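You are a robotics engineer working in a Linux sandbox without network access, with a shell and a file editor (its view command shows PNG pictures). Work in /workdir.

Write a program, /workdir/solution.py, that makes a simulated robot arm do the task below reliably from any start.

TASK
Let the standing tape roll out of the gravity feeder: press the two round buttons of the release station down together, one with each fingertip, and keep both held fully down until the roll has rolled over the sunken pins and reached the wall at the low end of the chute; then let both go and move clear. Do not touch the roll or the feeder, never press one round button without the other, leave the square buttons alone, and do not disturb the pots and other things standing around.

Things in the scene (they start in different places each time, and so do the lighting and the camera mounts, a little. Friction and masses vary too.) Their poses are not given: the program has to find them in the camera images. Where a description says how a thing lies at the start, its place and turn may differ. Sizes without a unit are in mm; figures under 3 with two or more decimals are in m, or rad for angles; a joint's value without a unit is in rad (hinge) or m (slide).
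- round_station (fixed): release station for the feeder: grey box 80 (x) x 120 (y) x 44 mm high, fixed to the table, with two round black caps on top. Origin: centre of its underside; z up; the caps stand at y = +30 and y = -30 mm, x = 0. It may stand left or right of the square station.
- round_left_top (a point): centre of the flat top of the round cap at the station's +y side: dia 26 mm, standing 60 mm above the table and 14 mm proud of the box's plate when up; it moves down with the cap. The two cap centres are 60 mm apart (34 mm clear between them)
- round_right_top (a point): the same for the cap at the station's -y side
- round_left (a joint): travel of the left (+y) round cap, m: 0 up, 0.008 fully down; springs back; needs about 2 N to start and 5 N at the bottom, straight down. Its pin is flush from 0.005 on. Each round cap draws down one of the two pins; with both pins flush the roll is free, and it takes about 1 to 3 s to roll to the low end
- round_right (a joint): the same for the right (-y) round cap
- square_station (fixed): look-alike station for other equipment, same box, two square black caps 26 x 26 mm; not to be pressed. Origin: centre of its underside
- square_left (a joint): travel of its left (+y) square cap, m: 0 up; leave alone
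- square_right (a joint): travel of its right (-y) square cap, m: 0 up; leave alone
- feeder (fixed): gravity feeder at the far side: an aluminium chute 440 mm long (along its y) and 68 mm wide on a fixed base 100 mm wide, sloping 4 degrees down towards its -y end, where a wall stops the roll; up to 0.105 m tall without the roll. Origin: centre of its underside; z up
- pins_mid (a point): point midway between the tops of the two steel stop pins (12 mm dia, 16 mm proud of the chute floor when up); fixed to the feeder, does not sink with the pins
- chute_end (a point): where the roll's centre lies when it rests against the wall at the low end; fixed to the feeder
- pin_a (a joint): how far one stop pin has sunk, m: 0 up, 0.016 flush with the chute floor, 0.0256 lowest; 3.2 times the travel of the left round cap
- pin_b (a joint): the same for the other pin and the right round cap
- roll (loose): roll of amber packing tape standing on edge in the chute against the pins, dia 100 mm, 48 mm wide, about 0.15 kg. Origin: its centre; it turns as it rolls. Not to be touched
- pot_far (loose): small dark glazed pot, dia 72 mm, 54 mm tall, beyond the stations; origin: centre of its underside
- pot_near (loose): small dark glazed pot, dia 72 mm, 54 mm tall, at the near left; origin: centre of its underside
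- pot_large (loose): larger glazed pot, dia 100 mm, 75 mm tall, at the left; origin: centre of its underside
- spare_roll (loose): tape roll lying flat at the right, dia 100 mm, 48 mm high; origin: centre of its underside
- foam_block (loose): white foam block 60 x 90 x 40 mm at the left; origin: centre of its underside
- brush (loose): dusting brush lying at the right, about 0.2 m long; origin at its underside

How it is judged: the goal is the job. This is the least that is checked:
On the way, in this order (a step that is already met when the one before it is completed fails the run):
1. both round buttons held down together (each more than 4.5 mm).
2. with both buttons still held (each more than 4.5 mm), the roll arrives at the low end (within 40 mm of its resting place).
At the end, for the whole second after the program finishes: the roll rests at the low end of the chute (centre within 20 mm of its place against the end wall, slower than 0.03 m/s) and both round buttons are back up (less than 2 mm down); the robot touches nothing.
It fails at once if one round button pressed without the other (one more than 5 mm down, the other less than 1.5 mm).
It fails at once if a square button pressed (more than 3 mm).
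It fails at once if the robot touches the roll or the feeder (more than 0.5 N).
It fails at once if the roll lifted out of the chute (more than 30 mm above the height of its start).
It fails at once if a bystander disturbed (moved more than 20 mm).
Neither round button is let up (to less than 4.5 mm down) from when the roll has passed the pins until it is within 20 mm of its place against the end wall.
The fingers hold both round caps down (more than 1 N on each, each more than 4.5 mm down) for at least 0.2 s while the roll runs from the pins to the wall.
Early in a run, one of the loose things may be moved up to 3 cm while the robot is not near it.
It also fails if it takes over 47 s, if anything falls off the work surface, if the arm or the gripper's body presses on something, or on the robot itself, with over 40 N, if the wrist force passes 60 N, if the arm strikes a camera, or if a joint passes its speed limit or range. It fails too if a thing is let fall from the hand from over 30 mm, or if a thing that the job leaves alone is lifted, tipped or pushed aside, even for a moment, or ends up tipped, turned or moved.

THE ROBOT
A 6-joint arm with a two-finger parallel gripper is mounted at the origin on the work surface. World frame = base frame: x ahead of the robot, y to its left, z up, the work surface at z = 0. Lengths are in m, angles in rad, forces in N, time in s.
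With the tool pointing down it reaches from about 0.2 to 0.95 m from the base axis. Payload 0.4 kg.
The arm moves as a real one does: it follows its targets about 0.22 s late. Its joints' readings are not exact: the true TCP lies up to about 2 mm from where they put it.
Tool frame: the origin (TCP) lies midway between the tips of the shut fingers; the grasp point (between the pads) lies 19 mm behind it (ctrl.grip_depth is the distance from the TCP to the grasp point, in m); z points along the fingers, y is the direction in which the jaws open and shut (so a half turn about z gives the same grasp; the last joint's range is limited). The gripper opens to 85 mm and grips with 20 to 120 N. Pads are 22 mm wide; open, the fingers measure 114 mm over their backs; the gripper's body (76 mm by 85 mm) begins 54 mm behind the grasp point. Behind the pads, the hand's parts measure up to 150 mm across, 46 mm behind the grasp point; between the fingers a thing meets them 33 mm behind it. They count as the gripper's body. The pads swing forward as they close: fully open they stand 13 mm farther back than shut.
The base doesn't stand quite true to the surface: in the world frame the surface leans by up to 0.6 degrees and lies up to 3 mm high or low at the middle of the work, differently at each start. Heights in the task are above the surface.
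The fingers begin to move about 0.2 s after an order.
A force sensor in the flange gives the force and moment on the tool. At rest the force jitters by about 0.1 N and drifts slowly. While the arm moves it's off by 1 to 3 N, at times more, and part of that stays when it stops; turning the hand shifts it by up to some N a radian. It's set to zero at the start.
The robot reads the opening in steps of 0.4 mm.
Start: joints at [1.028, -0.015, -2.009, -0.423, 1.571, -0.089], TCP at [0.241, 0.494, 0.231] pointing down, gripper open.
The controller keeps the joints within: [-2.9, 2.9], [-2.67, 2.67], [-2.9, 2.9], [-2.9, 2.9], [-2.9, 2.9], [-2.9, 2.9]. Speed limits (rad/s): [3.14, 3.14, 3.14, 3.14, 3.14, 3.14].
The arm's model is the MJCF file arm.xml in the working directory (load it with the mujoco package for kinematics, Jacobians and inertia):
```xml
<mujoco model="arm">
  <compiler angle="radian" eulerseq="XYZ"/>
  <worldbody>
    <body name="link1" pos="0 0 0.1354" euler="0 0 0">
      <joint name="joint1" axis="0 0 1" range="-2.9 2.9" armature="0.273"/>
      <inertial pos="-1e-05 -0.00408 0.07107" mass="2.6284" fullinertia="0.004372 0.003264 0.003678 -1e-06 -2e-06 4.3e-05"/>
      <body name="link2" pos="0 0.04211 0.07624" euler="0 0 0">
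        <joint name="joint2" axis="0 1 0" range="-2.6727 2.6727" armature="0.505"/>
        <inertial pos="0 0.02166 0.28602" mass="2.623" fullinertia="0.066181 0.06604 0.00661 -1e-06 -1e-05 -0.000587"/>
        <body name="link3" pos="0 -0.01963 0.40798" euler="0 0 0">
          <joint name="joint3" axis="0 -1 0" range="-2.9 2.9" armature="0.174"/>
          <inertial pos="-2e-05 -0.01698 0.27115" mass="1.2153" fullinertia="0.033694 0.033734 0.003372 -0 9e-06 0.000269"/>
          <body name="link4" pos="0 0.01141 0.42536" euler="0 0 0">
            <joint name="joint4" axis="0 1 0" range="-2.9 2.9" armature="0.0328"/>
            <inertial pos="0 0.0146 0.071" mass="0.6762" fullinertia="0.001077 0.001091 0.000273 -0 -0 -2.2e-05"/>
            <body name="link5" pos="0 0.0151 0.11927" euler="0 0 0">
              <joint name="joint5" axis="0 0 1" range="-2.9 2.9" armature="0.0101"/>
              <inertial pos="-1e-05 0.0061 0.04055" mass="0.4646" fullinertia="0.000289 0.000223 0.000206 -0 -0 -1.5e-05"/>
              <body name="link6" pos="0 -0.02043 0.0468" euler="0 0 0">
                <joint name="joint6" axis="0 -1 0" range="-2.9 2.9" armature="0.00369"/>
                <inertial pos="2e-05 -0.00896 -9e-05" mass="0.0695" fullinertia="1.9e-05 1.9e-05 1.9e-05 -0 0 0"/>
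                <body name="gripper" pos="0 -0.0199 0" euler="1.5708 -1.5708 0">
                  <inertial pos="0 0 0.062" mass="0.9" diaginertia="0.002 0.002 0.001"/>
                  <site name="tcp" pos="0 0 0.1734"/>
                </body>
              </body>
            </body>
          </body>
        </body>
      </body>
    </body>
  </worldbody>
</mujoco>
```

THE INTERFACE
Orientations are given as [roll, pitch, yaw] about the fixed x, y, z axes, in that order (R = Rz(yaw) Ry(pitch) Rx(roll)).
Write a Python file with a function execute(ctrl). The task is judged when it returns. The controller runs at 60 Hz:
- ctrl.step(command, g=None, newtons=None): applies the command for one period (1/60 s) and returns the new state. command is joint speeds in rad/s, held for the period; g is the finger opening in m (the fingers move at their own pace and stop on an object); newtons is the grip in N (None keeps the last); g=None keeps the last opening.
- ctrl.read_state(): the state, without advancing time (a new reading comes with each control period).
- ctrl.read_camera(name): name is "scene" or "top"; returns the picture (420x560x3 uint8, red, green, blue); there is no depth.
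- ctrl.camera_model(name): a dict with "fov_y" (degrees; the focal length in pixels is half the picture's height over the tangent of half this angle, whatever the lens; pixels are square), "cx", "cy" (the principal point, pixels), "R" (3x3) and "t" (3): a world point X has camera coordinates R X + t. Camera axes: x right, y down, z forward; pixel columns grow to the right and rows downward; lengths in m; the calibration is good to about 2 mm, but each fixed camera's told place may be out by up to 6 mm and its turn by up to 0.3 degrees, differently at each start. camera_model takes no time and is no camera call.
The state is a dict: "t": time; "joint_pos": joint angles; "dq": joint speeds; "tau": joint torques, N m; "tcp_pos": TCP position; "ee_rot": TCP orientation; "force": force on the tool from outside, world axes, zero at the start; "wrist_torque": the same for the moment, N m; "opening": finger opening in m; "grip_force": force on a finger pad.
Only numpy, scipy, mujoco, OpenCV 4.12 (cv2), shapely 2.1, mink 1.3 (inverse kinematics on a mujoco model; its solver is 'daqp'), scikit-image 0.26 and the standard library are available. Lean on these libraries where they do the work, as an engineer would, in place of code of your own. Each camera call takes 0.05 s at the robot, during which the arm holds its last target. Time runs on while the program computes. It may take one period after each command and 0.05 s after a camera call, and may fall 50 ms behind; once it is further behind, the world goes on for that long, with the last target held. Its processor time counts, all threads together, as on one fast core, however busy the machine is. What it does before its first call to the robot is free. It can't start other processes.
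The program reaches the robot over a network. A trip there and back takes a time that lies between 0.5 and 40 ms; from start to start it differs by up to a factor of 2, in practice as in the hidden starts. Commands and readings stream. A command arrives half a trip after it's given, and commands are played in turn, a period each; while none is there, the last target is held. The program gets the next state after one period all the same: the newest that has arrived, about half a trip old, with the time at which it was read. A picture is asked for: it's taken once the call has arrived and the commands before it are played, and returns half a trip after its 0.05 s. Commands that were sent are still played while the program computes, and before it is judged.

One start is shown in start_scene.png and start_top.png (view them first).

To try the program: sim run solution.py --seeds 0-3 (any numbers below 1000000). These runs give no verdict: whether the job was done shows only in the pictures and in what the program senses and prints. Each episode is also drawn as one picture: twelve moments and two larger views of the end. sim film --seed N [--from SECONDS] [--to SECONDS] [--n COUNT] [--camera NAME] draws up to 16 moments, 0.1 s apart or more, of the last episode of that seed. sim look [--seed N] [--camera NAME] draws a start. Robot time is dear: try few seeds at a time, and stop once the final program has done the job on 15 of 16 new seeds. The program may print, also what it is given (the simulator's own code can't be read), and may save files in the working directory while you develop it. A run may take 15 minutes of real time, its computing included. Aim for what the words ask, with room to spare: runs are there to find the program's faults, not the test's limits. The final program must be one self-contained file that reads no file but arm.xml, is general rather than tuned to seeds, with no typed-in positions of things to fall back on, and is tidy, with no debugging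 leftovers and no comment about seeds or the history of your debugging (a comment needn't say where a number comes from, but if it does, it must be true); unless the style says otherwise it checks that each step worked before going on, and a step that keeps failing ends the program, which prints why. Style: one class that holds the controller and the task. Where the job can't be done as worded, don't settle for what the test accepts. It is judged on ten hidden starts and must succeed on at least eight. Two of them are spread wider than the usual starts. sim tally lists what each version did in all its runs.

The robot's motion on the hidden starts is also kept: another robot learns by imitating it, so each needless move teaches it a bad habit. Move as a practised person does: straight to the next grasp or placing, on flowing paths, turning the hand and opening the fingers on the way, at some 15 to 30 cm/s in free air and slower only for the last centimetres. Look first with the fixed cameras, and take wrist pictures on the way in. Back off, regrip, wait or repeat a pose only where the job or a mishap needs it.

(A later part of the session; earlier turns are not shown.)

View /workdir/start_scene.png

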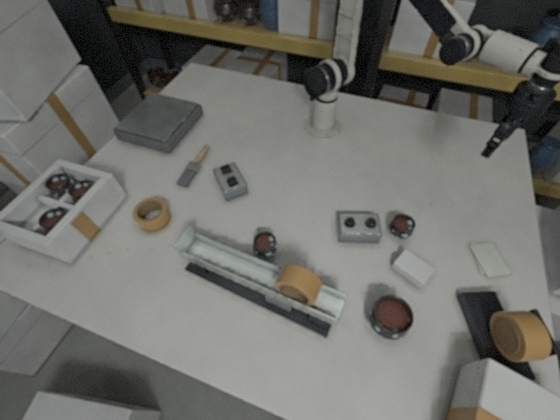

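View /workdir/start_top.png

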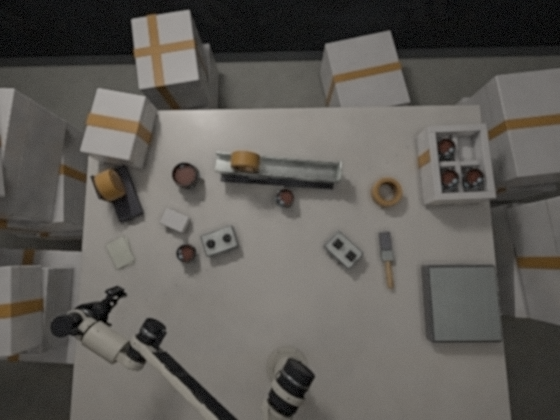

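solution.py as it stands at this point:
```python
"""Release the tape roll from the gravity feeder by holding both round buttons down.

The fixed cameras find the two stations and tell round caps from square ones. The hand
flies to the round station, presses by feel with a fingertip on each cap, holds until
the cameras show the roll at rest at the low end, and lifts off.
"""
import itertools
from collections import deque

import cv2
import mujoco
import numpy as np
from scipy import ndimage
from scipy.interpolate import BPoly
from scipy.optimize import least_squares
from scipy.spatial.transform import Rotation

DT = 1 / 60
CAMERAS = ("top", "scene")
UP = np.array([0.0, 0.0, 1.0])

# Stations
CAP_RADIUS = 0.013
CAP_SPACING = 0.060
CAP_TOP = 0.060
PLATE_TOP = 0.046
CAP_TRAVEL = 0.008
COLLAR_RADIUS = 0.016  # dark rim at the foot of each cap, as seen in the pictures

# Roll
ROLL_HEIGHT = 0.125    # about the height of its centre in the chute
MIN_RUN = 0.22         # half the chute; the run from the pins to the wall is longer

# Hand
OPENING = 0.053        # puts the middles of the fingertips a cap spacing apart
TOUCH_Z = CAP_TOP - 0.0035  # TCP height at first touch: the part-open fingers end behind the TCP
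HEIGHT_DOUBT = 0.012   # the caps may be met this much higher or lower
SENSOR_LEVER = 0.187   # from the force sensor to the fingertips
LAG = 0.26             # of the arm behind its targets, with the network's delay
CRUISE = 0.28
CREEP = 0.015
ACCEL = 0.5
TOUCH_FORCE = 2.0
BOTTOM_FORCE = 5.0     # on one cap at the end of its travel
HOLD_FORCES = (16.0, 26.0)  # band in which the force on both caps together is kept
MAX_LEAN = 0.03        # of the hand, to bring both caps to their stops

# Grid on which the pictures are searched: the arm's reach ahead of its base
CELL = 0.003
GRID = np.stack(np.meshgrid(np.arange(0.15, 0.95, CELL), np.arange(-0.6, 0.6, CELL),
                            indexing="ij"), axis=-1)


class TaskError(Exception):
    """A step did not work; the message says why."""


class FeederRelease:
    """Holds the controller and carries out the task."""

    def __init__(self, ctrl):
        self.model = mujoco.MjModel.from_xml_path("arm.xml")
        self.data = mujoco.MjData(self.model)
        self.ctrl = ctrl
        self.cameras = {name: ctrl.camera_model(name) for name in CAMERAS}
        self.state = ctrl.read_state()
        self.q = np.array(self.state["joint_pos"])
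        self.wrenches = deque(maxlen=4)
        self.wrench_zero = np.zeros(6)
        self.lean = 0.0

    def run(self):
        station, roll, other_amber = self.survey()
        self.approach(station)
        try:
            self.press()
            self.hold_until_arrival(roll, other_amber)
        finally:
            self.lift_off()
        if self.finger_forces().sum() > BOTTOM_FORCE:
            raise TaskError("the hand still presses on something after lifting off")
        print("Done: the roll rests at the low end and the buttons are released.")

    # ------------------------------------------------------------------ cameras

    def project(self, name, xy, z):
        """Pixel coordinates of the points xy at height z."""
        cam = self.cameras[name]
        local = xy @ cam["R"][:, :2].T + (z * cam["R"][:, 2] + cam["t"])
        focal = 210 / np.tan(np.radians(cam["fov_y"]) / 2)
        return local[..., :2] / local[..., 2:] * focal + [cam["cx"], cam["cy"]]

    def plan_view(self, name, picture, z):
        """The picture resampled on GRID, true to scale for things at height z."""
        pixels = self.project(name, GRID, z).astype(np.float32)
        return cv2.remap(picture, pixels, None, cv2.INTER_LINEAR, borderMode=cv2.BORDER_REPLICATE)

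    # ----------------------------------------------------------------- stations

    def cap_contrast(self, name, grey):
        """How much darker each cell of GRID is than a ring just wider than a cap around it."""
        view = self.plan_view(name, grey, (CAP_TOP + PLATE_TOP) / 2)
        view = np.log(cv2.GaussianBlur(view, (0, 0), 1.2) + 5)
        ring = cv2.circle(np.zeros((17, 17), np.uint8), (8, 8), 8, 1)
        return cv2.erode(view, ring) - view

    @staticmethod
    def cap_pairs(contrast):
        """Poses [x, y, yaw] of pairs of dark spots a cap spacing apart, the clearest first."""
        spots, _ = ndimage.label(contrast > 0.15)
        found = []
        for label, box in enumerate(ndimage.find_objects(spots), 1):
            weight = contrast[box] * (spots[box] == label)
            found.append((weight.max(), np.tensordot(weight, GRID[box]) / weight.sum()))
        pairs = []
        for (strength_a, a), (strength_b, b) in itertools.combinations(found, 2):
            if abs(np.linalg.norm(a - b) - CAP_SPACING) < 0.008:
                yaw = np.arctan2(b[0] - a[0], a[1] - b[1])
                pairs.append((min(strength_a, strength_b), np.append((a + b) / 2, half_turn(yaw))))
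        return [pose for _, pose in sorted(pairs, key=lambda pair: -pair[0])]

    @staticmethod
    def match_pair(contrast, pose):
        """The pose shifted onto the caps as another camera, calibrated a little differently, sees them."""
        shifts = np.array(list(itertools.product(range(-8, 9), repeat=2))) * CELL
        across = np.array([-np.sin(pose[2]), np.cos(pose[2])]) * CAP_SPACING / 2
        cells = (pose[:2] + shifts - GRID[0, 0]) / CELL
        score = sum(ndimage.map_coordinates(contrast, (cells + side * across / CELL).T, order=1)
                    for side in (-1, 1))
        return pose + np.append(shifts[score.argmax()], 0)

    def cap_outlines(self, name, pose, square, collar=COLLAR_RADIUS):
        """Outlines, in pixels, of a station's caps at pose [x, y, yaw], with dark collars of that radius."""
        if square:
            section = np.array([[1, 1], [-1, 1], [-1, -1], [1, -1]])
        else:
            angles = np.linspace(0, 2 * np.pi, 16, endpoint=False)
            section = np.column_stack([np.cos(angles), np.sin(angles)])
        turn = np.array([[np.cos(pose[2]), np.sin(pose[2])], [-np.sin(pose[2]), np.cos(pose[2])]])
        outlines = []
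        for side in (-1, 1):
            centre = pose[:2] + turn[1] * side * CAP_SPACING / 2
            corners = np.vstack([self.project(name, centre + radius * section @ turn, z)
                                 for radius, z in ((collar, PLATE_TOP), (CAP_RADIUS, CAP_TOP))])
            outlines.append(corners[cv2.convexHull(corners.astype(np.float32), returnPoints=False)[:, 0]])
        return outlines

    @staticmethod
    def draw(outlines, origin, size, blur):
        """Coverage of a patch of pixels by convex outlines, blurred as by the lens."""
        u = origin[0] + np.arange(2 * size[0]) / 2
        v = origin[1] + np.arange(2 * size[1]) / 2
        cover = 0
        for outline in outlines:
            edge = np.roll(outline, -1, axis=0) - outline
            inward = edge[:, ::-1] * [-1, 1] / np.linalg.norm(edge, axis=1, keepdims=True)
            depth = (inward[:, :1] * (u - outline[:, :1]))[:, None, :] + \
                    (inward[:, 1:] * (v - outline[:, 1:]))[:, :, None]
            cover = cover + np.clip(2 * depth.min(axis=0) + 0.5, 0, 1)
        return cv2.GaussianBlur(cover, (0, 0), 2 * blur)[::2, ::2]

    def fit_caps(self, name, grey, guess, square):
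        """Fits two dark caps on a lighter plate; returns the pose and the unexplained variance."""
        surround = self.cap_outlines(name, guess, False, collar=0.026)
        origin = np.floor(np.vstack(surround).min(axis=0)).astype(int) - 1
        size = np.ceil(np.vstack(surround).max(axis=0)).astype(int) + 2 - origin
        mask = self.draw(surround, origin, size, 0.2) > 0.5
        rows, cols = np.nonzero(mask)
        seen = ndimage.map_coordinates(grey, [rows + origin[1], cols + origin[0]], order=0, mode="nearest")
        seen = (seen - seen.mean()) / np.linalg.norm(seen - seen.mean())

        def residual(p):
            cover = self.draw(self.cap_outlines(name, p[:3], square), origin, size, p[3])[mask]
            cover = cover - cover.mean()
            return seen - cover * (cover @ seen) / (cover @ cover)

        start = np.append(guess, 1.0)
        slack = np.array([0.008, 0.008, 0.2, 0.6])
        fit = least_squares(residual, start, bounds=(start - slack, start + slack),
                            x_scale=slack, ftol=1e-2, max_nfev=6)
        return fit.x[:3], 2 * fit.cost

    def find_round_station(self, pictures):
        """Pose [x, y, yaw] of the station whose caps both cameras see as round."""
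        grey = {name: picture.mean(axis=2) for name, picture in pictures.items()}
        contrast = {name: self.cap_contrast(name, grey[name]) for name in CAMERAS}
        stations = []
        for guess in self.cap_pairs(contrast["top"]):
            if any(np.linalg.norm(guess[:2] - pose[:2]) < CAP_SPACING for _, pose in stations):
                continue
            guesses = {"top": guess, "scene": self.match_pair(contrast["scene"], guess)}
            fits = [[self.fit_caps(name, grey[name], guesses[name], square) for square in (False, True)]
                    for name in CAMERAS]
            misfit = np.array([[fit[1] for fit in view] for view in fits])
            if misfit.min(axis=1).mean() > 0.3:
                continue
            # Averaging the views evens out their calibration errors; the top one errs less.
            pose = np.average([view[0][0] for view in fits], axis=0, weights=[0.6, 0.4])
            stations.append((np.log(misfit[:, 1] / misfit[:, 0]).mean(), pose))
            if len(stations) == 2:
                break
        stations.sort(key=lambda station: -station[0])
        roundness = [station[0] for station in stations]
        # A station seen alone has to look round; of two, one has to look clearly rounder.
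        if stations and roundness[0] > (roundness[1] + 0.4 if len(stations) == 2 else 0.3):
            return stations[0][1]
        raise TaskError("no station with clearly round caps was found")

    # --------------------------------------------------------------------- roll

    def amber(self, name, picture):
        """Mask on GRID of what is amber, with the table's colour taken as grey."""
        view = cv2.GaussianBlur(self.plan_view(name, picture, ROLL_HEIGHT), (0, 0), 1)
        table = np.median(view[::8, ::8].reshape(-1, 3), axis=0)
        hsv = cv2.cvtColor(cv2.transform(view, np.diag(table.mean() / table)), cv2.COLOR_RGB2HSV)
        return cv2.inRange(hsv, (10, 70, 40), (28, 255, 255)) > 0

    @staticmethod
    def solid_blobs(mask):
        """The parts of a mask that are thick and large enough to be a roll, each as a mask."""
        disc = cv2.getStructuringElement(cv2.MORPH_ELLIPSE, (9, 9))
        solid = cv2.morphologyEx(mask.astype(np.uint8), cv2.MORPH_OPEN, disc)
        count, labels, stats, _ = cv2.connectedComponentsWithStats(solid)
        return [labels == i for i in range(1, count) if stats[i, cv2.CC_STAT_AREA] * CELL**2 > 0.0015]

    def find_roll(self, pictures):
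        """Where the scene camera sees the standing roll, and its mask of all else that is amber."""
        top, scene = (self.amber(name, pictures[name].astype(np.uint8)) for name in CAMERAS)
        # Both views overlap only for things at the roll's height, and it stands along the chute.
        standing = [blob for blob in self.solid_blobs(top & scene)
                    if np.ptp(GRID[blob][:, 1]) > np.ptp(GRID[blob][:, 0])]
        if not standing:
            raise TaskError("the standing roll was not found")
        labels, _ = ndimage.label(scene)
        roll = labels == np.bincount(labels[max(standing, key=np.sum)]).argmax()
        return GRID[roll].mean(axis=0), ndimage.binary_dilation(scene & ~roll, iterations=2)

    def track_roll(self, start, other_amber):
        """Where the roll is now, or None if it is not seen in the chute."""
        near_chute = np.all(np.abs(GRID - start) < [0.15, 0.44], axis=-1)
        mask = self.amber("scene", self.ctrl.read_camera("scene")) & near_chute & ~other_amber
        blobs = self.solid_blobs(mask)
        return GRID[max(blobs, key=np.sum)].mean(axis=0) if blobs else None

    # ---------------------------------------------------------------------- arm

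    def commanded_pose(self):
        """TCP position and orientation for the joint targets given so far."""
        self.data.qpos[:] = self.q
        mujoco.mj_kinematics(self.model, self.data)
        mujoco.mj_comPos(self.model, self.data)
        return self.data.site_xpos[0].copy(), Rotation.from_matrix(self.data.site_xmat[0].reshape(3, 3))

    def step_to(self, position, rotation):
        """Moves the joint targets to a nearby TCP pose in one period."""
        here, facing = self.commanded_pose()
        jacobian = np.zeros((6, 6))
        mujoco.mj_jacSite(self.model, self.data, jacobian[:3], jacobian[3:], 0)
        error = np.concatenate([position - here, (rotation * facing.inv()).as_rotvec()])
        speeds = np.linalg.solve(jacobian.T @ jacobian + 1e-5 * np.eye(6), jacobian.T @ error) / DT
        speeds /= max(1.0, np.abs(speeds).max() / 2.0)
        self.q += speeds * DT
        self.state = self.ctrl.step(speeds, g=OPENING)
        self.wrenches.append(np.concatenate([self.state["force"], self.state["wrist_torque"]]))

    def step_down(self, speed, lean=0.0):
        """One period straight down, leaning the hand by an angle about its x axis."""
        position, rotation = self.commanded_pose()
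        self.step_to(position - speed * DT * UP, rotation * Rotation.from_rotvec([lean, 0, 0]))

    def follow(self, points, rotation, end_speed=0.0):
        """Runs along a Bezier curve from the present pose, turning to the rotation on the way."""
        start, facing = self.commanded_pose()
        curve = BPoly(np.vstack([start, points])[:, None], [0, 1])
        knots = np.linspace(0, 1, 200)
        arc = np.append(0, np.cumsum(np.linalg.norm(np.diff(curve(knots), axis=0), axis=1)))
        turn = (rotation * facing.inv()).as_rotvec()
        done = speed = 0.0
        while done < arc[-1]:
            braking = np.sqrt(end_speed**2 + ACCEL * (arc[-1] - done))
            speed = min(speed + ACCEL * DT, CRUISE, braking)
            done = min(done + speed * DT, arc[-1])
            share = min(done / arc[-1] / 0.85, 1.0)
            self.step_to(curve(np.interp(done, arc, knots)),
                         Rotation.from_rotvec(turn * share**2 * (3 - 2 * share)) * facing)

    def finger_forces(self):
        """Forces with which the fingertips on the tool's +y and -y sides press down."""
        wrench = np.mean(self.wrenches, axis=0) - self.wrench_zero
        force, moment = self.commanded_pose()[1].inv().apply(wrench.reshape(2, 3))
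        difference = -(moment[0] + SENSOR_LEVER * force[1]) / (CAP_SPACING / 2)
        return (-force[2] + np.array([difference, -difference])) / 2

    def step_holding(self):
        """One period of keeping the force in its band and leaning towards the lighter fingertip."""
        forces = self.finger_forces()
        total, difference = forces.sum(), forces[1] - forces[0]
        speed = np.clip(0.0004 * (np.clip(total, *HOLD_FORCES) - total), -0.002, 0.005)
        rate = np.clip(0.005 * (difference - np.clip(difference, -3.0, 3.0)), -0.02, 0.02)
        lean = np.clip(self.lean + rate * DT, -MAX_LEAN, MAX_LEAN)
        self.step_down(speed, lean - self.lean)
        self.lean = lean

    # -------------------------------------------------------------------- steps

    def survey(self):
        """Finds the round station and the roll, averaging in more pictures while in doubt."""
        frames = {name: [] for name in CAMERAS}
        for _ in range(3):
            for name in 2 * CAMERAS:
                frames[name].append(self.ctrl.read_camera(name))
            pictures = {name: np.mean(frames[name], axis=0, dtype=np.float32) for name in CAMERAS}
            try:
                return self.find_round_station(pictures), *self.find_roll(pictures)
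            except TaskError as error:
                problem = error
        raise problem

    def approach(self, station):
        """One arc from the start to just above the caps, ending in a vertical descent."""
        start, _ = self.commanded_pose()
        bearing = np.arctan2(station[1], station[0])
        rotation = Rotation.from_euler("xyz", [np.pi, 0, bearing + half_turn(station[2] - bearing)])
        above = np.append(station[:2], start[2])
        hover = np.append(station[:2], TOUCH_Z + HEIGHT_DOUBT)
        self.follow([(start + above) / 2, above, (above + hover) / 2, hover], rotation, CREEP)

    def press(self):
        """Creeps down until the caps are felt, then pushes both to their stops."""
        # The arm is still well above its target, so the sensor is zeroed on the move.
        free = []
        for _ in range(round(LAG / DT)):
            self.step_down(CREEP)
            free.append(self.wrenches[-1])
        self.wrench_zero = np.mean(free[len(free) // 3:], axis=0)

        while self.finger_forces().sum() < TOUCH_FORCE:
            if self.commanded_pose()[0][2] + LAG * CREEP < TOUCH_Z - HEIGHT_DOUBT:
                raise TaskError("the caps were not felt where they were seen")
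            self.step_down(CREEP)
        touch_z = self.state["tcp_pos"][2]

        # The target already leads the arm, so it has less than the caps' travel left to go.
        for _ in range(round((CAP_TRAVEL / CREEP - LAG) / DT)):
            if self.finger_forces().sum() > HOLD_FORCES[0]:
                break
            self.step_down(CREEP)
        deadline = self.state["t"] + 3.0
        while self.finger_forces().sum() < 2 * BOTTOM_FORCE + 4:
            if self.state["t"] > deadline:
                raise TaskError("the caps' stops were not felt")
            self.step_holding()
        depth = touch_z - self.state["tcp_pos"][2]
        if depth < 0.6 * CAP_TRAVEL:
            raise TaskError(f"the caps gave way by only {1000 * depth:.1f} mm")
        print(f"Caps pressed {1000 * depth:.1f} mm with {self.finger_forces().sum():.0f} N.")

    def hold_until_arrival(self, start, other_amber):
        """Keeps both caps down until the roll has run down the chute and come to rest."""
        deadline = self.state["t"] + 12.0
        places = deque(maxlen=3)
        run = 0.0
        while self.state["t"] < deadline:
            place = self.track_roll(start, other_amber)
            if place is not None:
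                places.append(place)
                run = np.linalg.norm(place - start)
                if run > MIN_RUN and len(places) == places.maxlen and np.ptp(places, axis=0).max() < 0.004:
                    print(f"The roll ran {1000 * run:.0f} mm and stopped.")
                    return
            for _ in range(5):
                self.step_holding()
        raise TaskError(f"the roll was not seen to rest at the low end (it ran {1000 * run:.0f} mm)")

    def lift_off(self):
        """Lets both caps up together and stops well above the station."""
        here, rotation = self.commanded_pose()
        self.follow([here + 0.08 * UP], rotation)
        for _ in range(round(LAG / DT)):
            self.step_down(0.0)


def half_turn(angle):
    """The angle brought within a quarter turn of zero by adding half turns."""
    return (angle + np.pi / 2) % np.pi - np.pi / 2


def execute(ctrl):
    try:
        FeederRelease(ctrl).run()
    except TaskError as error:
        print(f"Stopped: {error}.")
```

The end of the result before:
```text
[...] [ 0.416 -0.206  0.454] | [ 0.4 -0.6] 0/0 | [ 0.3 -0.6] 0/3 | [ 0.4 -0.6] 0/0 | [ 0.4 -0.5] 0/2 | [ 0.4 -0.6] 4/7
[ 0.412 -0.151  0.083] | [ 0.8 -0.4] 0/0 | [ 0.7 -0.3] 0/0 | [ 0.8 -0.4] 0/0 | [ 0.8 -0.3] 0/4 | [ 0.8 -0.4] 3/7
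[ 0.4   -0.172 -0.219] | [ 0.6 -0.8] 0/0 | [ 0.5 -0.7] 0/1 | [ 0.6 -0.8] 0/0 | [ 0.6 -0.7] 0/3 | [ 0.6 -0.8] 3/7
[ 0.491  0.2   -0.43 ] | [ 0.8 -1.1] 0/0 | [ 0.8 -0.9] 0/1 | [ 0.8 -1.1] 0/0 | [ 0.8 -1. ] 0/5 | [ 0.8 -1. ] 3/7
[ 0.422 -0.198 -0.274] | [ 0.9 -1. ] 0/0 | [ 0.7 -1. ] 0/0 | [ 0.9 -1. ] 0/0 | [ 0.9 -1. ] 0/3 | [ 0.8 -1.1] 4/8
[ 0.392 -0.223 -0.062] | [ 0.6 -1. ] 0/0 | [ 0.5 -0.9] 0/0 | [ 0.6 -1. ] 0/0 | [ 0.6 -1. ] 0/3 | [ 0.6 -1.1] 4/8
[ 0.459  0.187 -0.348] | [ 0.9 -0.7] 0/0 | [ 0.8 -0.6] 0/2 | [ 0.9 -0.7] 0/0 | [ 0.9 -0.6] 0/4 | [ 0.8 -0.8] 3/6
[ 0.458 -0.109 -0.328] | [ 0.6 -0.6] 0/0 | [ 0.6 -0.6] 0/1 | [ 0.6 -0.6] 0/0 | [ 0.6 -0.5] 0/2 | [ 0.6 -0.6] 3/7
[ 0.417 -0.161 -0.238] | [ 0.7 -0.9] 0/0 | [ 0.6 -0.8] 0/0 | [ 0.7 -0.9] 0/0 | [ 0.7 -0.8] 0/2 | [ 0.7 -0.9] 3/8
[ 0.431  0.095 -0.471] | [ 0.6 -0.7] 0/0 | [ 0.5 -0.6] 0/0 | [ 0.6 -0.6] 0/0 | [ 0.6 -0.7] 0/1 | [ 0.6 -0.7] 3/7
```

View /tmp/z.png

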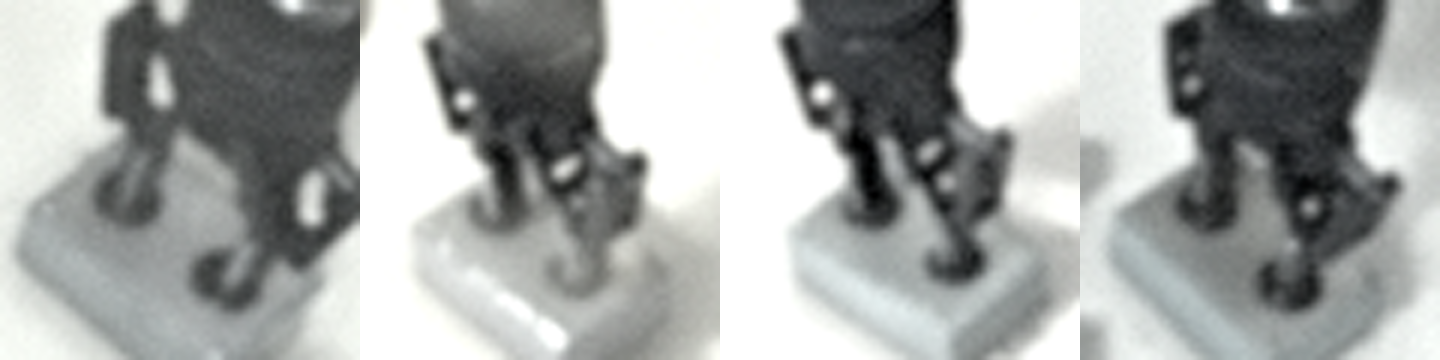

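```bash
cd /workdir; python - <<'E'
s=open('solution.py').read()
a=s.index("            if misfit.min(axis=1)");b=s.index("            if len(stations) == 2:")
s=s[:a]+'''            clear = misfit.min(axis=1) < 0.28
            if not clear[0]:
                continue
            # Averaging the views evens out their calibration errors; glare may spoil the scene's.
            weights = [0.6, 0.4] * clear
            pose = np.average([view[0][0] for view in fits], axis=0, weights=weights)
            stations.append((np.average(np.log(misfit[:, 1] / misfit[:, 0]), weights=weights), pose))
'''+s[b:]
s=s.replace('''        # A station seen alone has to look round; of two, one has to look clearly rounder.
        if stations and roundness[0] > (roundness[1] + 0.4 if len(stations) == 2 else 0.3):''','''        # A station seen alone has to look clearly round; of two, one has to look clearly rounder.
        if stations and roundness[0] > (max(0.0, roundness[1] + 0.4) if len(stations) == 2 else 0.25):''')
s=s.replace("whose caps both cameras see as round","whose caps are round")
open('solution.py','w').write(s)
E
OMP_NUM_THREADS=1 python dev/v6.py | cut -c1-75; cat solution.py; sim run solution.py --seeds 100-107
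```

```text
[ 0.433 -0.155 -0.466] | [ 0.8 -0.9] 0/0 | [ 0.7 -0.9] 0/1 | [ 0.8 -0.9] 0/
[ 0.447  0.165 -0.48 ] | [ 0.9 -0.7] 0/0 | [ 0.8 -0.7] 0/0 | [ 0.9 -0.7] 0/
[ 0.416 -0.206  0.454] | [ 0.3 -0.6] 0/0 | [ 0.3 -0.6] 0/3 | [ 0.3 -0.6] 0/
[ 0.412 -0.151  0.083] | [ 0.8 -0.3] 0/0 | [ 0.7 -0.3] 0/0 | [ 0.8 -0.3] 0/
[ 0.4   -0.172 -0.219] | [ 0.6 -0.8] 0/0 | [ 0.6 -0.7] 0/1 | [ 0.6 -0.8] 0/
[ 0.491  0.2   -0.43 ] | [ 0.8 -1. ] 0/0 | [ 0.8 -0.8] 0/1 | [ 0.8 -1. ] 0/
[ 0.422 -0.198 -0.274] | [ 0.9 -1. ] 0/0 | [ 0.7 -0.9] 0/0 | [ 0.9 -1. ] 0/
[ 0.392 -0.223 -0.062] | [ 0.5 -0.9] 0/0 | [ 0.5 -0.9] 0/0 | [ 0.5 -0.9] 0/
[ 0.459  0.187 -0.348] | [ 0.8 -0.7] 0/0 | [ 0.7 -0.6] 0/2 | [ 0.8 -0.7] 0/
[ 0.458 -0.109 -0.328] | [ 0.7 -0.7] 0/0 | [ 0.7 -0.6] 0/1 | [ 0.7 -0.6] 0/
[ 0.417 -0.161 -0.238] | [ 0.7 -0.9] 0/0 | [ 0.6 -0.8] 0/0 | [ 0.7 -0.9] 0/
[ 0.431  0.095 -0.471] | [ 0.6 -0.6] 0/0 | [ 0.5 -0.5] 0/0 | [ 0.6 -0.6] 0/
"""Release the tape roll from the gravity feeder by holding both round buttons down.

The fixed cameras find the two stations and tell round caps from square ones. The hand
flies to the round station, presses by feel with a fingertip on each cap, holds until
the cameras show the roll at rest at the low end, and lifts off.
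"""
import itertools
from collections import deque

import cv2
import mujoco
import numpy as np
from scipy import ndimage
from scipy.interpolate import BPoly
from scipy.optimize import least_squares
from scipy.spatial.transform import Rotation

DT = 1 / 60
CAMERAS = ("top", "scene")
UP = np.array([0.0, 0.0, 1.0])

# Stations
CAP_RADIUS = 0.013
CAP_SPACING = 0.060
CAP_TOP = 0.060
PLATE_TOP = 0.046
CAP_TRAVEL = 0.008
COLLAR_RADIUS = 0.016  # dark rim at the foot of each cap, as seen in the pictures

# Roll
ROLL_HEIGHT = 0.125    # about the height of its centre in the chute
MIN_RUN = 0.22         # half the chute; the run from the pins to the wall is longer

# Hand
OPENING = 0.053        # puts the middles of the fingertips a cap spacing apart
TOUCH_Z = CAP_TOP - 0.0035  # TCP height at first touch: the part-open fingers end behind the TCP
HEIGHT_DOUBT = 0.012   # the caps may be met this much higher or lower
SENSOR_LEVER = 0.187   # from the force sensor to the fingertips
LAG = 0.26             # of the arm behind its targets, with the network's delay
CRUISE = 0.28
CREEP = 0.015
ACCEL = 0.5
TOUCH_FORCE = 2.0
BOTTOM_FORCE = 5.0     # on one cap at the end of its travel
HOLD_FORCES = (16.0, 26.0)  # band in which the force on both caps together is kept
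MAX_LEAN = 0.03        # of the hand, to bring both caps to their stops

# Grid on which the pictures are searched: the arm's reach ahead of its base
CELL = 0.003
GRID = np.stack(np.meshgrid(np.arange(0.15, 0.95, CELL), np.arange(-0.6, 0.6, CELL),
                            indexing="ij"), axis=-1)


class TaskError(Exception):
    """A step did not work; the message says why."""


class FeederRelease:
    """Holds the controller and carries out the task."""

    def __init__(self, ctrl):
        self.model = mujoco.MjModel.from_xml_path("arm.xml")
        self.data = mujoco.MjData(self.model)
        self.ctrl = ctrl
        self.cameras = {name: ctrl.camera_model(name) for name in CAMERAS}
        self.state = ctrl.read_state()
        self.q = np.array(self.state["joint_pos"])
        self.wrenches = deque(maxlen=4)
        self.wrench_zero = np.zeros(6)
        self.lean = 0.0

    def run(self):
        station, roll, other_amber = self.survey()
        self.approach(station)
        try:
            self.press()
            self.hold_until_arrival(roll, other_amber)
        finally:
            self.lift_off()
        if self.finger_forces().sum() > BOTTOM_FORCE:
            raise TaskError("the hand still presses on something after lifting off")
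        print("Done: the roll rests at the low end and the buttons are released.")

    # ------------------------------------------------------------------ cameras

    def project(self, name, xy, z):
        """Pixel coordinates of the points xy at height z."""
        cam = self.cameras[name]
        local = xy @ cam["R"][:, :2].T + (z * cam["R"][:, 2] + cam["t"])
        focal = 210 / np.tan(np.radians(cam["fov_y"]) / 2)
        return local[..., :2] / local[..., 2:] * focal + [cam["cx"], cam["cy"]]

    def plan_view(self, name, picture, z):
        """The picture resampled on GRID, true to scale for things at height z."""
        pixels = self.project(name, GRID, z).astype(np.float32)
        return cv2.remap(picture, pixels, None, cv2.INTER_LINEAR, borderMode=cv2.BORDER_REPLICATE)

    # ----------------------------------------------------------------- stations

    def cap_contrast(self, name, grey):
        """How much darker each cell of GRID is than a ring just wider than a cap around it."""
        view = self.plan_view(name, grey, (CAP_TOP + PLATE_TOP) / 2)
        view = np.log(cv2.GaussianBlur(view, (0, 0), 1.2) + 5)
        ring = cv2.circle(np.zeros((17, 17), np.uint8), (8, 8), 8, 1)
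        return cv2.erode(view, ring) - view

    @staticmethod
    def cap_pairs(contrast):
        """Poses [x, y, yaw] of pairs of dark spots a cap spacing apart, the clearest first."""
        spots, _ = ndimage.label(contrast > 0.15)
        found = []
        for label, box in enumerate(ndimage.find_objects(spots), 1):
            weight = contrast[box] * (spots[box] == label)
            found.append((weight.max(), np.tensordot(weight, GRID[box]) / weight.sum()))
        pairs = []
        for (strength_a, a), (strength_b, b) in itertools.combinations(found, 2):
            if abs(np.linalg.norm(a - b) - CAP_SPACING) < 0.008:
                yaw = np.arctan2(b[0] - a[0], a[1] - b[1])
                pairs.append((min(strength_a, strength_b), np.append((a + b) / 2, half_turn(yaw))))
        return [pose for _, pose in sorted(pairs, key=lambda pair: -pair[0])]

    @staticmethod
    def match_pair(contrast, pose):
        """The pose shifted onto the caps as another camera, calibrated a little differently, sees them."""
        shifts = np.array(list(itertools.product(range(-8, 9), repeat=2))) * CELL
        across = np.array([-np.sin(pose[2]), np.cos(pose[2])]) * CAP_SPACING / 2
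        cells = (pose[:2] + shifts - GRID[0, 0]) / CELL
        score = sum(ndimage.map_coordinates(contrast, (cells + side * across / CELL).T, order=1)
                    for side in (-1, 1))
        return pose + np.append(shifts[score.argmax()], 0)

    def cap_outlines(self, name, pose, square, collar=COLLAR_RADIUS):
        """Outlines, in pixels, of a station's caps at pose [x, y, yaw], with dark collars of that radius."""
        if square:
            section = np.array([[1, 1], [-1, 1], [-1, -1], [1, -1]])
        else:
            angles = np.linspace(0, 2 * np.pi, 16, endpoint=False)
            section = np.column_stack([np.cos(angles), np.sin(angles)])
        turn = np.array([[np.cos(pose[2]), np.sin(pose[2])], [-np.sin(pose[2]), np.cos(pose[2])]])
        outlines = []
        for side in (-1, 1):
            centre = pose[:2] + turn[1] * side * CAP_SPACING / 2
            corners = np.vstack([self.project(name, centre + radius * section @ turn, z)
                                 for radius, z in ((collar, PLATE_TOP), (CAP_RADIUS, CAP_TOP))])
            outlines.append(corners[cv2.convexHull(corners.astype(np.float32), returnPoints=False)[:, 0]])
        return outlines

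    @staticmethod
    def draw(outlines, origin, size, blur):
        """Coverage of a patch of pixels by convex outlines, blurred as by the lens."""
        u = origin[0] + np.arange(2 * size[0]) / 2
        v = origin[1] + np.arange(2 * size[1]) / 2
        cover = 0
        for outline in outlines:
            edge = np.roll(outline, -1, axis=0) - outline
            inward = edge[:, ::-1] * [-1, 1] / np.linalg.norm(edge, axis=1, keepdims=True)
            depth = (inward[:, :1] * (u - outline[:, :1]))[:, None, :] + \
                    (inward[:, 1:] * (v - outline[:, 1:]))[:, :, None]
            cover = cover + np.clip(2 * depth.min(axis=0) + 0.5, 0, 1)
        return cv2.GaussianBlur(cover, (0, 0), 2 * blur)[::2, ::2]

    def fit_caps(self, name, grey, guess, square):
        """Fits two dark caps on a lighter plate; returns the pose and the unexplained variance."""
        surround = self.cap_outlines(name, guess, False, collar=0.026)
        origin = np.floor(np.vstack(surround).min(axis=0)).astype(int) - 1
        size = np.ceil(np.vstack(surround).max(axis=0)).astype(int) + 2 - origin
        mask = self.draw(surround, origin, size, 0.2) > 0.5
        rows, cols = np.nonzero(mask)
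        seen = ndimage.map_coordinates(grey, [rows + origin[1], cols + origin[0]], order=0, mode="nearest")
        seen = (seen - seen.mean()) / np.linalg.norm(seen - seen.mean())

        def residual(p):
            cover = self.draw(self.cap_outlines(name, p[:3], square), origin, size, p[3])[mask]
            cover = cover - cover.mean()
            return seen - cover * (cover @ seen) / (cover @ cover)

        start = np.append(guess, 1.0)
        slack = np.array([0.008, 0.008, 0.2, 0.6])
        fit = least_squares(residual, start, bounds=(start - slack, start + slack),
                            x_scale=slack, ftol=1e-2, max_nfev=6)
        return fit.x[:3], 2 * fit.cost

    def find_round_station(self, pictures):
        """Pose [x, y, yaw] of the station whose caps are round."""
        grey = {name: picture.mean(axis=2) for name, picture in pictures.items()}
        contrast = {name: self.cap_contrast(name, grey[name]) for name in CAMERAS}
        stations = []
        for guess in self.cap_pairs(contrast["top"]):
            if any(np.linalg.norm(guess[:2] - pose[:2]) < CAP_SPACING for _, pose in stations):
                continue
            guesses = {"top": guess, "scene": self.match_pair(contrast["scene"], guess)}
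            fits = [[self.fit_caps(name, grey[name], guesses[name], square) for square in (False, True)]
                    for name in CAMERAS]
            misfit = np.array([[fit[1] for fit in view] for view in fits])
            clear = misfit.min(axis=1) < 0.28
            if not clear[0]:
                continue
            # Averaging the views evens out their calibration errors; glare may spoil the scene's.
            weights = [0.6, 0.4] * clear
            pose = np.average([view[0][0] for view in fits], axis=0, weights=weights)
            stations.append((np.average(np.log(misfit[:, 1] / misfit[:, 0]), weights=weights), pose))
            if len(stations) == 2:
                break
        stations.sort(key=lambda station: -station[0])
        roundness = [station[0] for station in stations]
        # A station seen alone has to look clearly round; of two, one has to look clearly rounder.
        if stations and roundness[0] > (max(0.0, roundness[1] + 0.4) if len(stations) == 2 else 0.25):
            return stations[0][1]
        raise TaskError("no station with clearly round caps was found")

    # --------------------------------------------------------------------- roll

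    def amber(self, name, picture):
        """Mask on GRID of what is amber, with the table's colour taken as grey."""
        view = cv2.GaussianBlur(self.plan_view(name, picture, ROLL_HEIGHT), (0, 0), 1)
        table = np.median(view[::8, ::8].reshape(-1, 3), axis=0)
        hsv = cv2.cvtColor(cv2.transform(view, np.diag(table.mean() / table)), cv2.COLOR_RGB2HSV)
        return cv2.inRange(hsv, (10, 70, 40), (28, 255, 255)) > 0

    @staticmethod
    def solid_blobs(mask):
        """The parts of a mask that are thick and large enough to be a roll, each as a mask."""
        disc = cv2.getStructuringElement(cv2.MORPH_ELLIPSE, (9, 9))
        solid = cv2.morphologyEx(mask.astype(np.uint8), cv2.MORPH_OPEN, disc)
        count, labels, stats, _ = cv2.connectedComponentsWithStats(solid)
        return [labels == i for i in range(1, count) if stats[i, cv2.CC_STAT_AREA] * CELL**2 > 0.0015]

    def find_roll(self, pictures):
        """Where the scene camera sees the standing roll, and its mask of all else that is amber."""
        top, scene = (self.amber(name, pictures[name].astype(np.uint8)) for name in CAMERAS)
        # Both views overlap only for things at the roll's height, and it stands along the chute.
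        standing = [blob for blob in self.solid_blobs(top & scene)
                    if np.ptp(GRID[blob][:, 1]) > np.ptp(GRID[blob][:, 0])]
        if not standing:
            raise TaskError("the standing roll was not found")
        labels, _ = ndimage.label(scene)
        roll = labels == np.bincount(labels[max(standing, key=np.sum)]).argmax()
        return GRID[roll].mean(axis=0), ndimage.binary_dilation(scene & ~roll, iterations=2)

    def track_roll(self, start, other_amber):
        """Where the roll is now, or None if it is not seen in the chute."""
        near_chute = np.all(np.abs(GRID - start) < [0.15, 0.44], axis=-1)
        mask = self.amber("scene", self.ctrl.read_camera("scene")) & near_chute & ~other_amber
        blobs = self.solid_blobs(mask)
        return GRID[max(blobs, key=np.sum)].mean(axis=0) if blobs else None

    # ---------------------------------------------------------------------- arm

    def commanded_pose(self):
        """TCP position and orientation for the joint targets given so far."""
        self.data.qpos[:] = self.q
        mujoco.mj_kinematics(self.model, self.data)
        mujoco.mj_comPos(self.model, self.data)
        return self.data.site_xpos[0].copy(), Rotation.from_matrix(self.data.site_xmat[0].reshape(3, 3))

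    def step_to(self, position, rotation):
        """Moves the joint targets to a nearby TCP pose in one period."""
        here, facing = self.commanded_pose()
        jacobian = np.zeros((6, 6))
        mujoco.mj_jacSite(self.model, self.data, jacobian[:3], jacobian[3:], 0)
        error = np.concatenate([position - here, (rotation * facing.inv()).as_rotvec()])
        speeds = np.linalg.solve(jacobian.T @ jacobian + 1e-5 * np.eye(6), jacobian.T @ error) / DT
        speeds /= max(1.0, np.abs(speeds).max() / 2.0)
        self.q += speeds * DT
        self.state = self.ctrl.step(speeds, g=OPENING)
        self.wrenches.append(np.concatenate([self.state["force"], self.state["wrist_torque"]]))

    def step_down(self, speed, lean=0.0):
        """One period straight down, leaning the hand by an angle about its x axis."""
        position, rotation = self.commanded_pose()
        self.step_to(position - speed * DT * UP, rotation * Rotation.from_rotvec([lean, 0, 0]))

    def follow(self, points, rotation, end_speed=0.0):
        """Runs along a Bezier curve from the present pose, turning to the rotation on the way."""
        start, facing = self.commanded_pose()
        curve = BPoly(np.vstack([start, points])[:, None], [0, 1])
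        knots = np.linspace(0, 1, 200)
        arc = np.append(0, np.cumsum(np.linalg.norm(np.diff(curve(knots), axis=0), axis=1)))
        turn = (rotation * facing.inv()).as_rotvec()
        done = speed = 0.0
        while done < arc[-1]:
            braking = np.sqrt(end_speed**2 + ACCEL * (arc[-1] - done))
            speed = min(speed + ACCEL * DT, CRUISE, braking)
            done = min(done + speed * DT, arc[-1])
            share = min(done / arc[-1] / 0.85, 1.0)
            self.step_to(curve(np.interp(done, arc, knots)),
                         Rotation.from_rotvec(turn * share**2 * (3 - 2 * share)) * facing)

    def finger_forces(self):
        """Forces with which the fingertips on the tool's +y and -y sides press down."""
        wrench = np.mean(self.wrenches, axis=0) - self.wrench_zero
        force, moment = self.commanded_pose()[1].inv().apply(wrench.reshape(2, 3))
        difference = -(moment[0] + SENSOR_LEVER * force[1]) / (CAP_SPACING / 2)
        return (-force[2] + np.array([difference, -difference])) / 2

    def step_holding(self):
        """One period of keeping the force in its band and leaning towards the lighter fingertip."""
        forces = self.finger_forces()
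        total, difference = forces.sum(), forces[1] - forces[0]
        speed = np.clip(0.0004 * (np.clip(total, *HOLD_FORCES) - total), -0.002, 0.005)
        rate = np.clip(0.005 * (difference - np.clip(difference, -3.0, 3.0)), -0.02, 0.02)
        lean = np.clip(self.lean + rate * DT, -MAX_LEAN, MAX_LEAN)
        self.step_down(speed, lean - self.lean)
        self.lean = lean

    # -------------------------------------------------------------------- steps

    def survey(self):
        """Finds the round station and the roll, averaging in more pictures while in doubt."""
        frames = {name: [] for name in CAMERAS}
        for _ in range(3):
            for name in 2 * CAMERAS:
                frames[name].append(self.ctrl.read_camera(name))
            pictures = {name: np.mean(frames[name], axis=0, dtype=np.float32) for name in CAMERAS}
            try:
                return self.find_round_station(pictures), *self.find_roll(pictures)
            except TaskError as error:
                problem = error
        raise problem

    def approach(self, station):
        """One arc from the start to just above the caps, ending in a vertical descent."""
        start, _ = self.commanded_pose()
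        bearing = np.arctan2(station[1], station[0])
        rotation = Rotation.from_euler("xyz", [np.pi, 0, bearing + half_turn(station[2] - bearing)])
        above = np.append(station[:2], start[2])
        hover = np.append(station[:2], TOUCH_Z + HEIGHT_DOUBT)
        self.follow([(start + above) / 2, above, (above + hover) / 2, hover], rotation, CREEP)

    def press(self):
        """Creeps down until the caps are felt, then pushes both to their stops."""
        # The arm is still well above its target, so the sensor is zeroed on the move.
        free = []
        for _ in range(round(LAG / DT)):
            self.step_down(CREEP)
            free.append(self.wrenches[-1])
        self.wrench_zero = np.mean(free[len(free) // 3:], axis=0)

        while self.finger_forces().sum() < TOUCH_FORCE:
            if self.commanded_pose()[0][2] + LAG * CREEP < TOUCH_Z - HEIGHT_DOUBT:
                raise TaskError("the caps were not felt where they were seen")
            self.step_down(CREEP)
        touch_z = self.state["tcp_pos"][2]

        # The target already leads the arm, so it has less than the caps' travel left to go.
        for _ in range(round((CAP_TRAVEL / CREEP - LAG) / DT)):
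            if self.finger_forces().sum() > HOLD_FORCES[0]:
                break
            self.step_down(CREEP)
        deadline = self.state["t"] + 3.0
        while self.finger_forces().sum() < 2 * BOTTOM_FORCE + 4:
            if self.state["t"] > deadline:
                raise TaskError("the caps' stops were not felt")
            self.step_holding()
        depth = touch_z - self.state["tcp_pos"][2]
        if depth < 0.6 * CAP_TRAVEL:
            raise TaskError(f"the caps gave way by only {1000 * depth:.1f} mm")
        print(f"Caps pressed {1000 * depth:.1f} mm with {self.finger_forces().sum():.0f} N.")

    def hold_until_arrival(self, start, other_amber):
        """Keeps both caps down until the roll has run down the chute and come to rest."""
        deadline = self.state["t"] + 12.0
        places = deque(maxlen=3)
        run = 0.0
        while self.state["t"] < deadline:
            place = self.track_roll(start, other_amber)
            if place is not None:
                places.append(place)
                run = np.linalg.norm(place - start)
                if run > MIN_RUN and len(places) == places.maxlen and np.ptp(places, axis=0).max() < 0.004:
                    print(f"The roll ran {1000 * run:.0f} mm and stopped.")
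                    return
            for _ in range(5):
                self.step_holding()
        raise TaskError(f"the roll was not seen to rest at the low end (it ran {1000 * run:.0f} mm)")

    def lift_off(self):
        """Lets both caps up together and stops well above the station."""
        here, rotation = self.commanded_pose()
        self.follow([here + 0.08 * UP], rotation)
        for _ in range(round(LAG / DT)):
            self.step_down(0.0)


def half_turn(angle):
    """The angle brought within a quarter turn of zero by adding half turns."""
    return (angle + np.pi / 2) % np.pi - np.pi / 2


def execute(ctrl):
    try:
        FeederRelease(ctrl).run()
    except TaskError as error:
        print(f"Stopped: {error}.")
seed 100: ran (8.04 s, 0.07 s of it while the program computed)
  peaks (forces smoothed over 0.04 s; joint_speed as a share of its limit): {'wrist_N': 24.24, 'joint_speed': 0.35}
  printed:
    Caps pressed 7.8 mm with 14 N.
    The roll ran 269 mm and stopped.
    Done: the roll rests at the low end and the buttons are released.
seed 101: ran (9.26 s, 0.07 s of it while the program computed)
  peaks (forces smoothed over 0.04 s; joint_speed as a share of its limit): {'wrist_N': 28.11, 'joint_speed': 0.24}
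  printed:
    Caps pressed 7.6 mm with 15 N.
    The roll ran 266 mm and stopped.
    Done: the roll rests at the low end and the buttons are released.
seed 102: ran (8.36 s, 0.08 s of it while the program computed)
  peaks (forces smoothed over 0.04 s; joint_speed as a share of its limit): {'wrist_N': 23.51, 'joint_speed': 0.28}
  printed:
    Caps pressed 7.6 mm with 14 N.
    The roll ran 264 mm and stopped.
    Done: the roll rests at the low end and the buttons are released.
seed 103: ran (9.07 s, 0.07 s of it while the program computed)
  peaks (forces smoothed over 0.04 s; joint_speed as a share of its limit): {'wrist_N': 25.54, 'joint_speed': 0.22}
  printed:
    Caps pressed 7.5 mm with 14 N.
    The roll ran 265 mm and stopped.
    Done: the roll rests at the low end and the buttons are released.
seed 104: ran (8.04 s, 0.06 s of it while the program computed)
  peaks (forces smoothed over 0.04 s; joint_speed as a share of its limit): {'wrist_N': 23.34, 'joint_speed': 0.33}
  printed:
    Caps pressed 7.8 mm with 14 N.
    The roll ran 263 mm and stopped.
    Done: the roll rests at the low end and the buttons are released.
seed 105: ran (7.67 s, 0.06 s of it while the program computed)
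  peaks (forces smoothed over 0.04 s; joint_speed as a share of its limit): {'wrist_N': 23.3, 'joint_speed': 0.27}
  printed:
    Caps pressed 7.9 mm with 14 N.
    The roll ran 270 mm and stopped.
    Done: the roll rests at the low end and the buttons are released.
seed 106: ran (9.69 s, 0.07 s of it while the program computed)
  peaks (forces smoothed over 0.04 s; joint_speed as a share of its limit): {'wrist_N': 24.72, 'joint_speed': 0.26}
  printed:
    Caps pressed 7.3 mm with 14 N.
    The roll ran 266 mm and stopped.
    Done: the roll rests at the low end and the buttons are released.
seed 107: ran (8.28 s, 0.08 s of it while the program computed)
  peaks (forces smoothed over 0.04 s; joint_speed as a share of its limit): {'wrist_N': 23.1, 'joint_speed': 0.18}
  printed:
    Caps pressed 7.6 mm with 14 N.
    The roll ran 261 mm and stopped.
    Done: the roll rests at the low end and the buttons are released.
seed 100 drawn, picture: /workdir/pics/film_26_100.png
seed 101 drawn, picture: /workdir/pics/film_26_101.png
seed 102 drawn, picture: /workdir/pics/film_26_102.png
seed 103 drawn, picture: /workdir/pics/film_26_103.png
seed 104 drawn, picture: /workdir/pics/film_26_104.png
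seed 105 drawn, picture: /workdir/pics/film_26_105.png
seed 106 drawn, picture: /workdir/pics/film_26_106.png
seed 107 drawn, picture: /workdir/pics/film_26_107.png
8 run
```

```bash
cd /workdir; sim run solution.py --seeds 108-115 | grep -v drawn; python - <<'E'
import cv2,glob,numpy as np
ims=[cv2.imread(glob.glob(f'pics/film_*_{s}.png')[0]) for s in range(100,116)]
t=[i[675+70:675+340,60:540] for i in ims]
cv2.imwrite('/tmp/z.png',np.vstack([np.hstack(t[i:i+4]) for i in range(0,16,4)]))
E
sim tally solution.py
```

View /tmp/z.png

```text
seed 108: ran (8.07 s, 0.07 s of it while the program computed)
  peaks (forces smoothed over 0.04 s; joint_speed as a share of its limit): {'wrist_N': 24.09, 'joint_speed': 0.32}
  printed:
    Caps pressed 7.5 mm with 14 N.
    The roll ran 266 mm and stopped.
    Done: the roll rests at the low end and the buttons are released.
seed 109: ran (8.97 s, 0.07 s of it while the program computed)
  peaks (forces smoothed over 0.04 s; joint_speed as a share of its limit): {'wrist_N': 26.43, 'joint_speed': 0.23}
  printed:
    Caps pressed 7.5 mm with 14 N.
    The roll ran 265 mm and stopped.
    Done: the roll rests at the low end and the buttons are released.
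seed 110: ran (8.66 s, 0.05 s of it while the program computed)
  peaks (forces smoothed over 0.04 s; joint_speed as a share of its limit): {'wrist_N': 26.76, 'joint_speed': 0.22}
  printed:
    Caps pressed 7.4 mm with 14 N.
    The roll ran 265 mm and stopped.
    Done: the roll rests at the low end and the buttons are released.
seed 111: ran (7.98 s, 0.06 s of it while the program computed)
  peaks (forces smoothed over 0.04 s; joint_speed as a share of its limit): {'wrist_N': 28.41, 'joint_speed': 0.19}
  printed:
    Caps pressed 7.6 mm with 15 N.
    The roll ran 265 mm and stopped.
    Done: the roll rests at the low end and the buttons are released.
seed 112: ran (8.47 s)
  peaks (forces smoothed over 0.04 s; joint_speed as a share of its limit): {'wrist_N': 24.77, 'joint_speed': 0.31}
  printed:
    Caps pressed 7.7 mm with 14 N.
    The roll ran 261 mm and stopped.
    Done: the roll rests at the low end and the buttons are released.
seed 113: ran (7.87 s, 0.05 s of it while the program computed)
  peaks (forces smoothed over 0.04 s; joint_speed as a share of its limit): {'wrist_N': 24.01, 'joint_speed': 0.19}
  printed:
    Caps pressed 7.7 mm with 14 N.
    The roll ran 266 mm and stopped.
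    Done: the roll rests at the low end and the buttons are released.
seed 114: ran (9.2 s, 0.07 s of it while the program computed)
  peaks (forces smoothed over 0.04 s; joint_speed as a share of its limit): {'wrist_N': 22.62, 'joint_speed': 0.23}
  printed:
    Caps pressed 7.7 mm with 14 N.
    The roll ran 265 mm and stopped.
    Done: the roll rests at the low end and the buttons are released.
seed 115: ran (9.17 s, 0.06 s of it while the program computed)
  peaks (forces smoothed over 0.04 s; joint_speed as a share of its limit): {'wrist_N': 25.91, 'joint_speed': 0.25}
  printed:
    Caps pressed 7.5 mm with 14 N.
    The roll ran 264 mm and stopped.
    Done: the roll rests at the low end and the buttons are released.
8 run
version 1, dev/cap.py: 8 runs, on seeds 0-7; peak wrist force 0 N, highest fall 0 mm, largest shift of a thing to be left alone 0 mm
version 2, dev/logged.py: 2 runs, on seeds 0-1; peak wrist force 36 N, highest fall 0 mm, largest shift of a thing to be left alone 0 mm
version 3, dev/logged.py: 4 runs, on seeds 1-4; peak wrist force 28 N, highest fall 0 mm, largest shift of a thing to be left alone 0 mm
version 4, dev/logged.py: 4 runs, on seeds 10-13; peak wrist force 27 N, highest fall 0 mm, largest shift of a thing to be left alone 0 mm
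version 5, solution.py as it stands: 16 runs, on seeds 100-115; peak wrist force 28 N, highest fall 0 mm, largest shift of a thing to be left alone 0 mm
```

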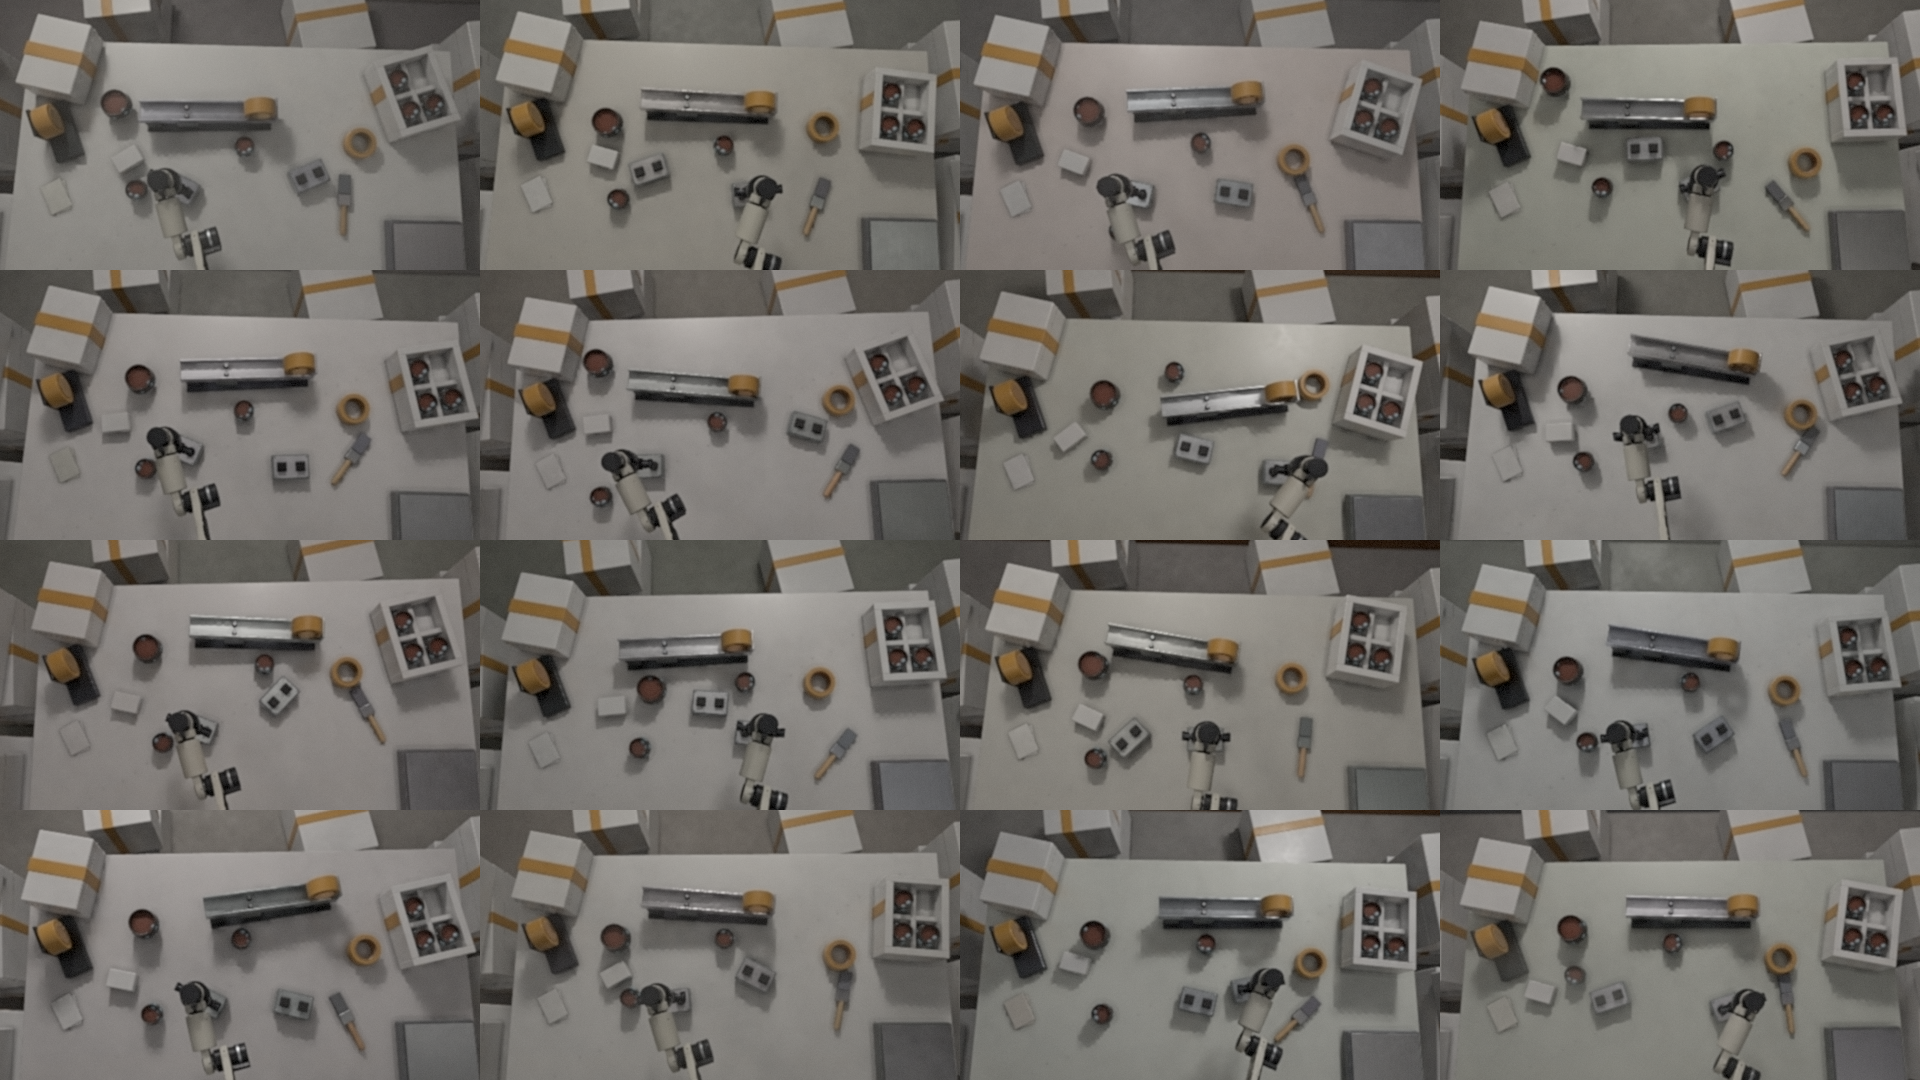

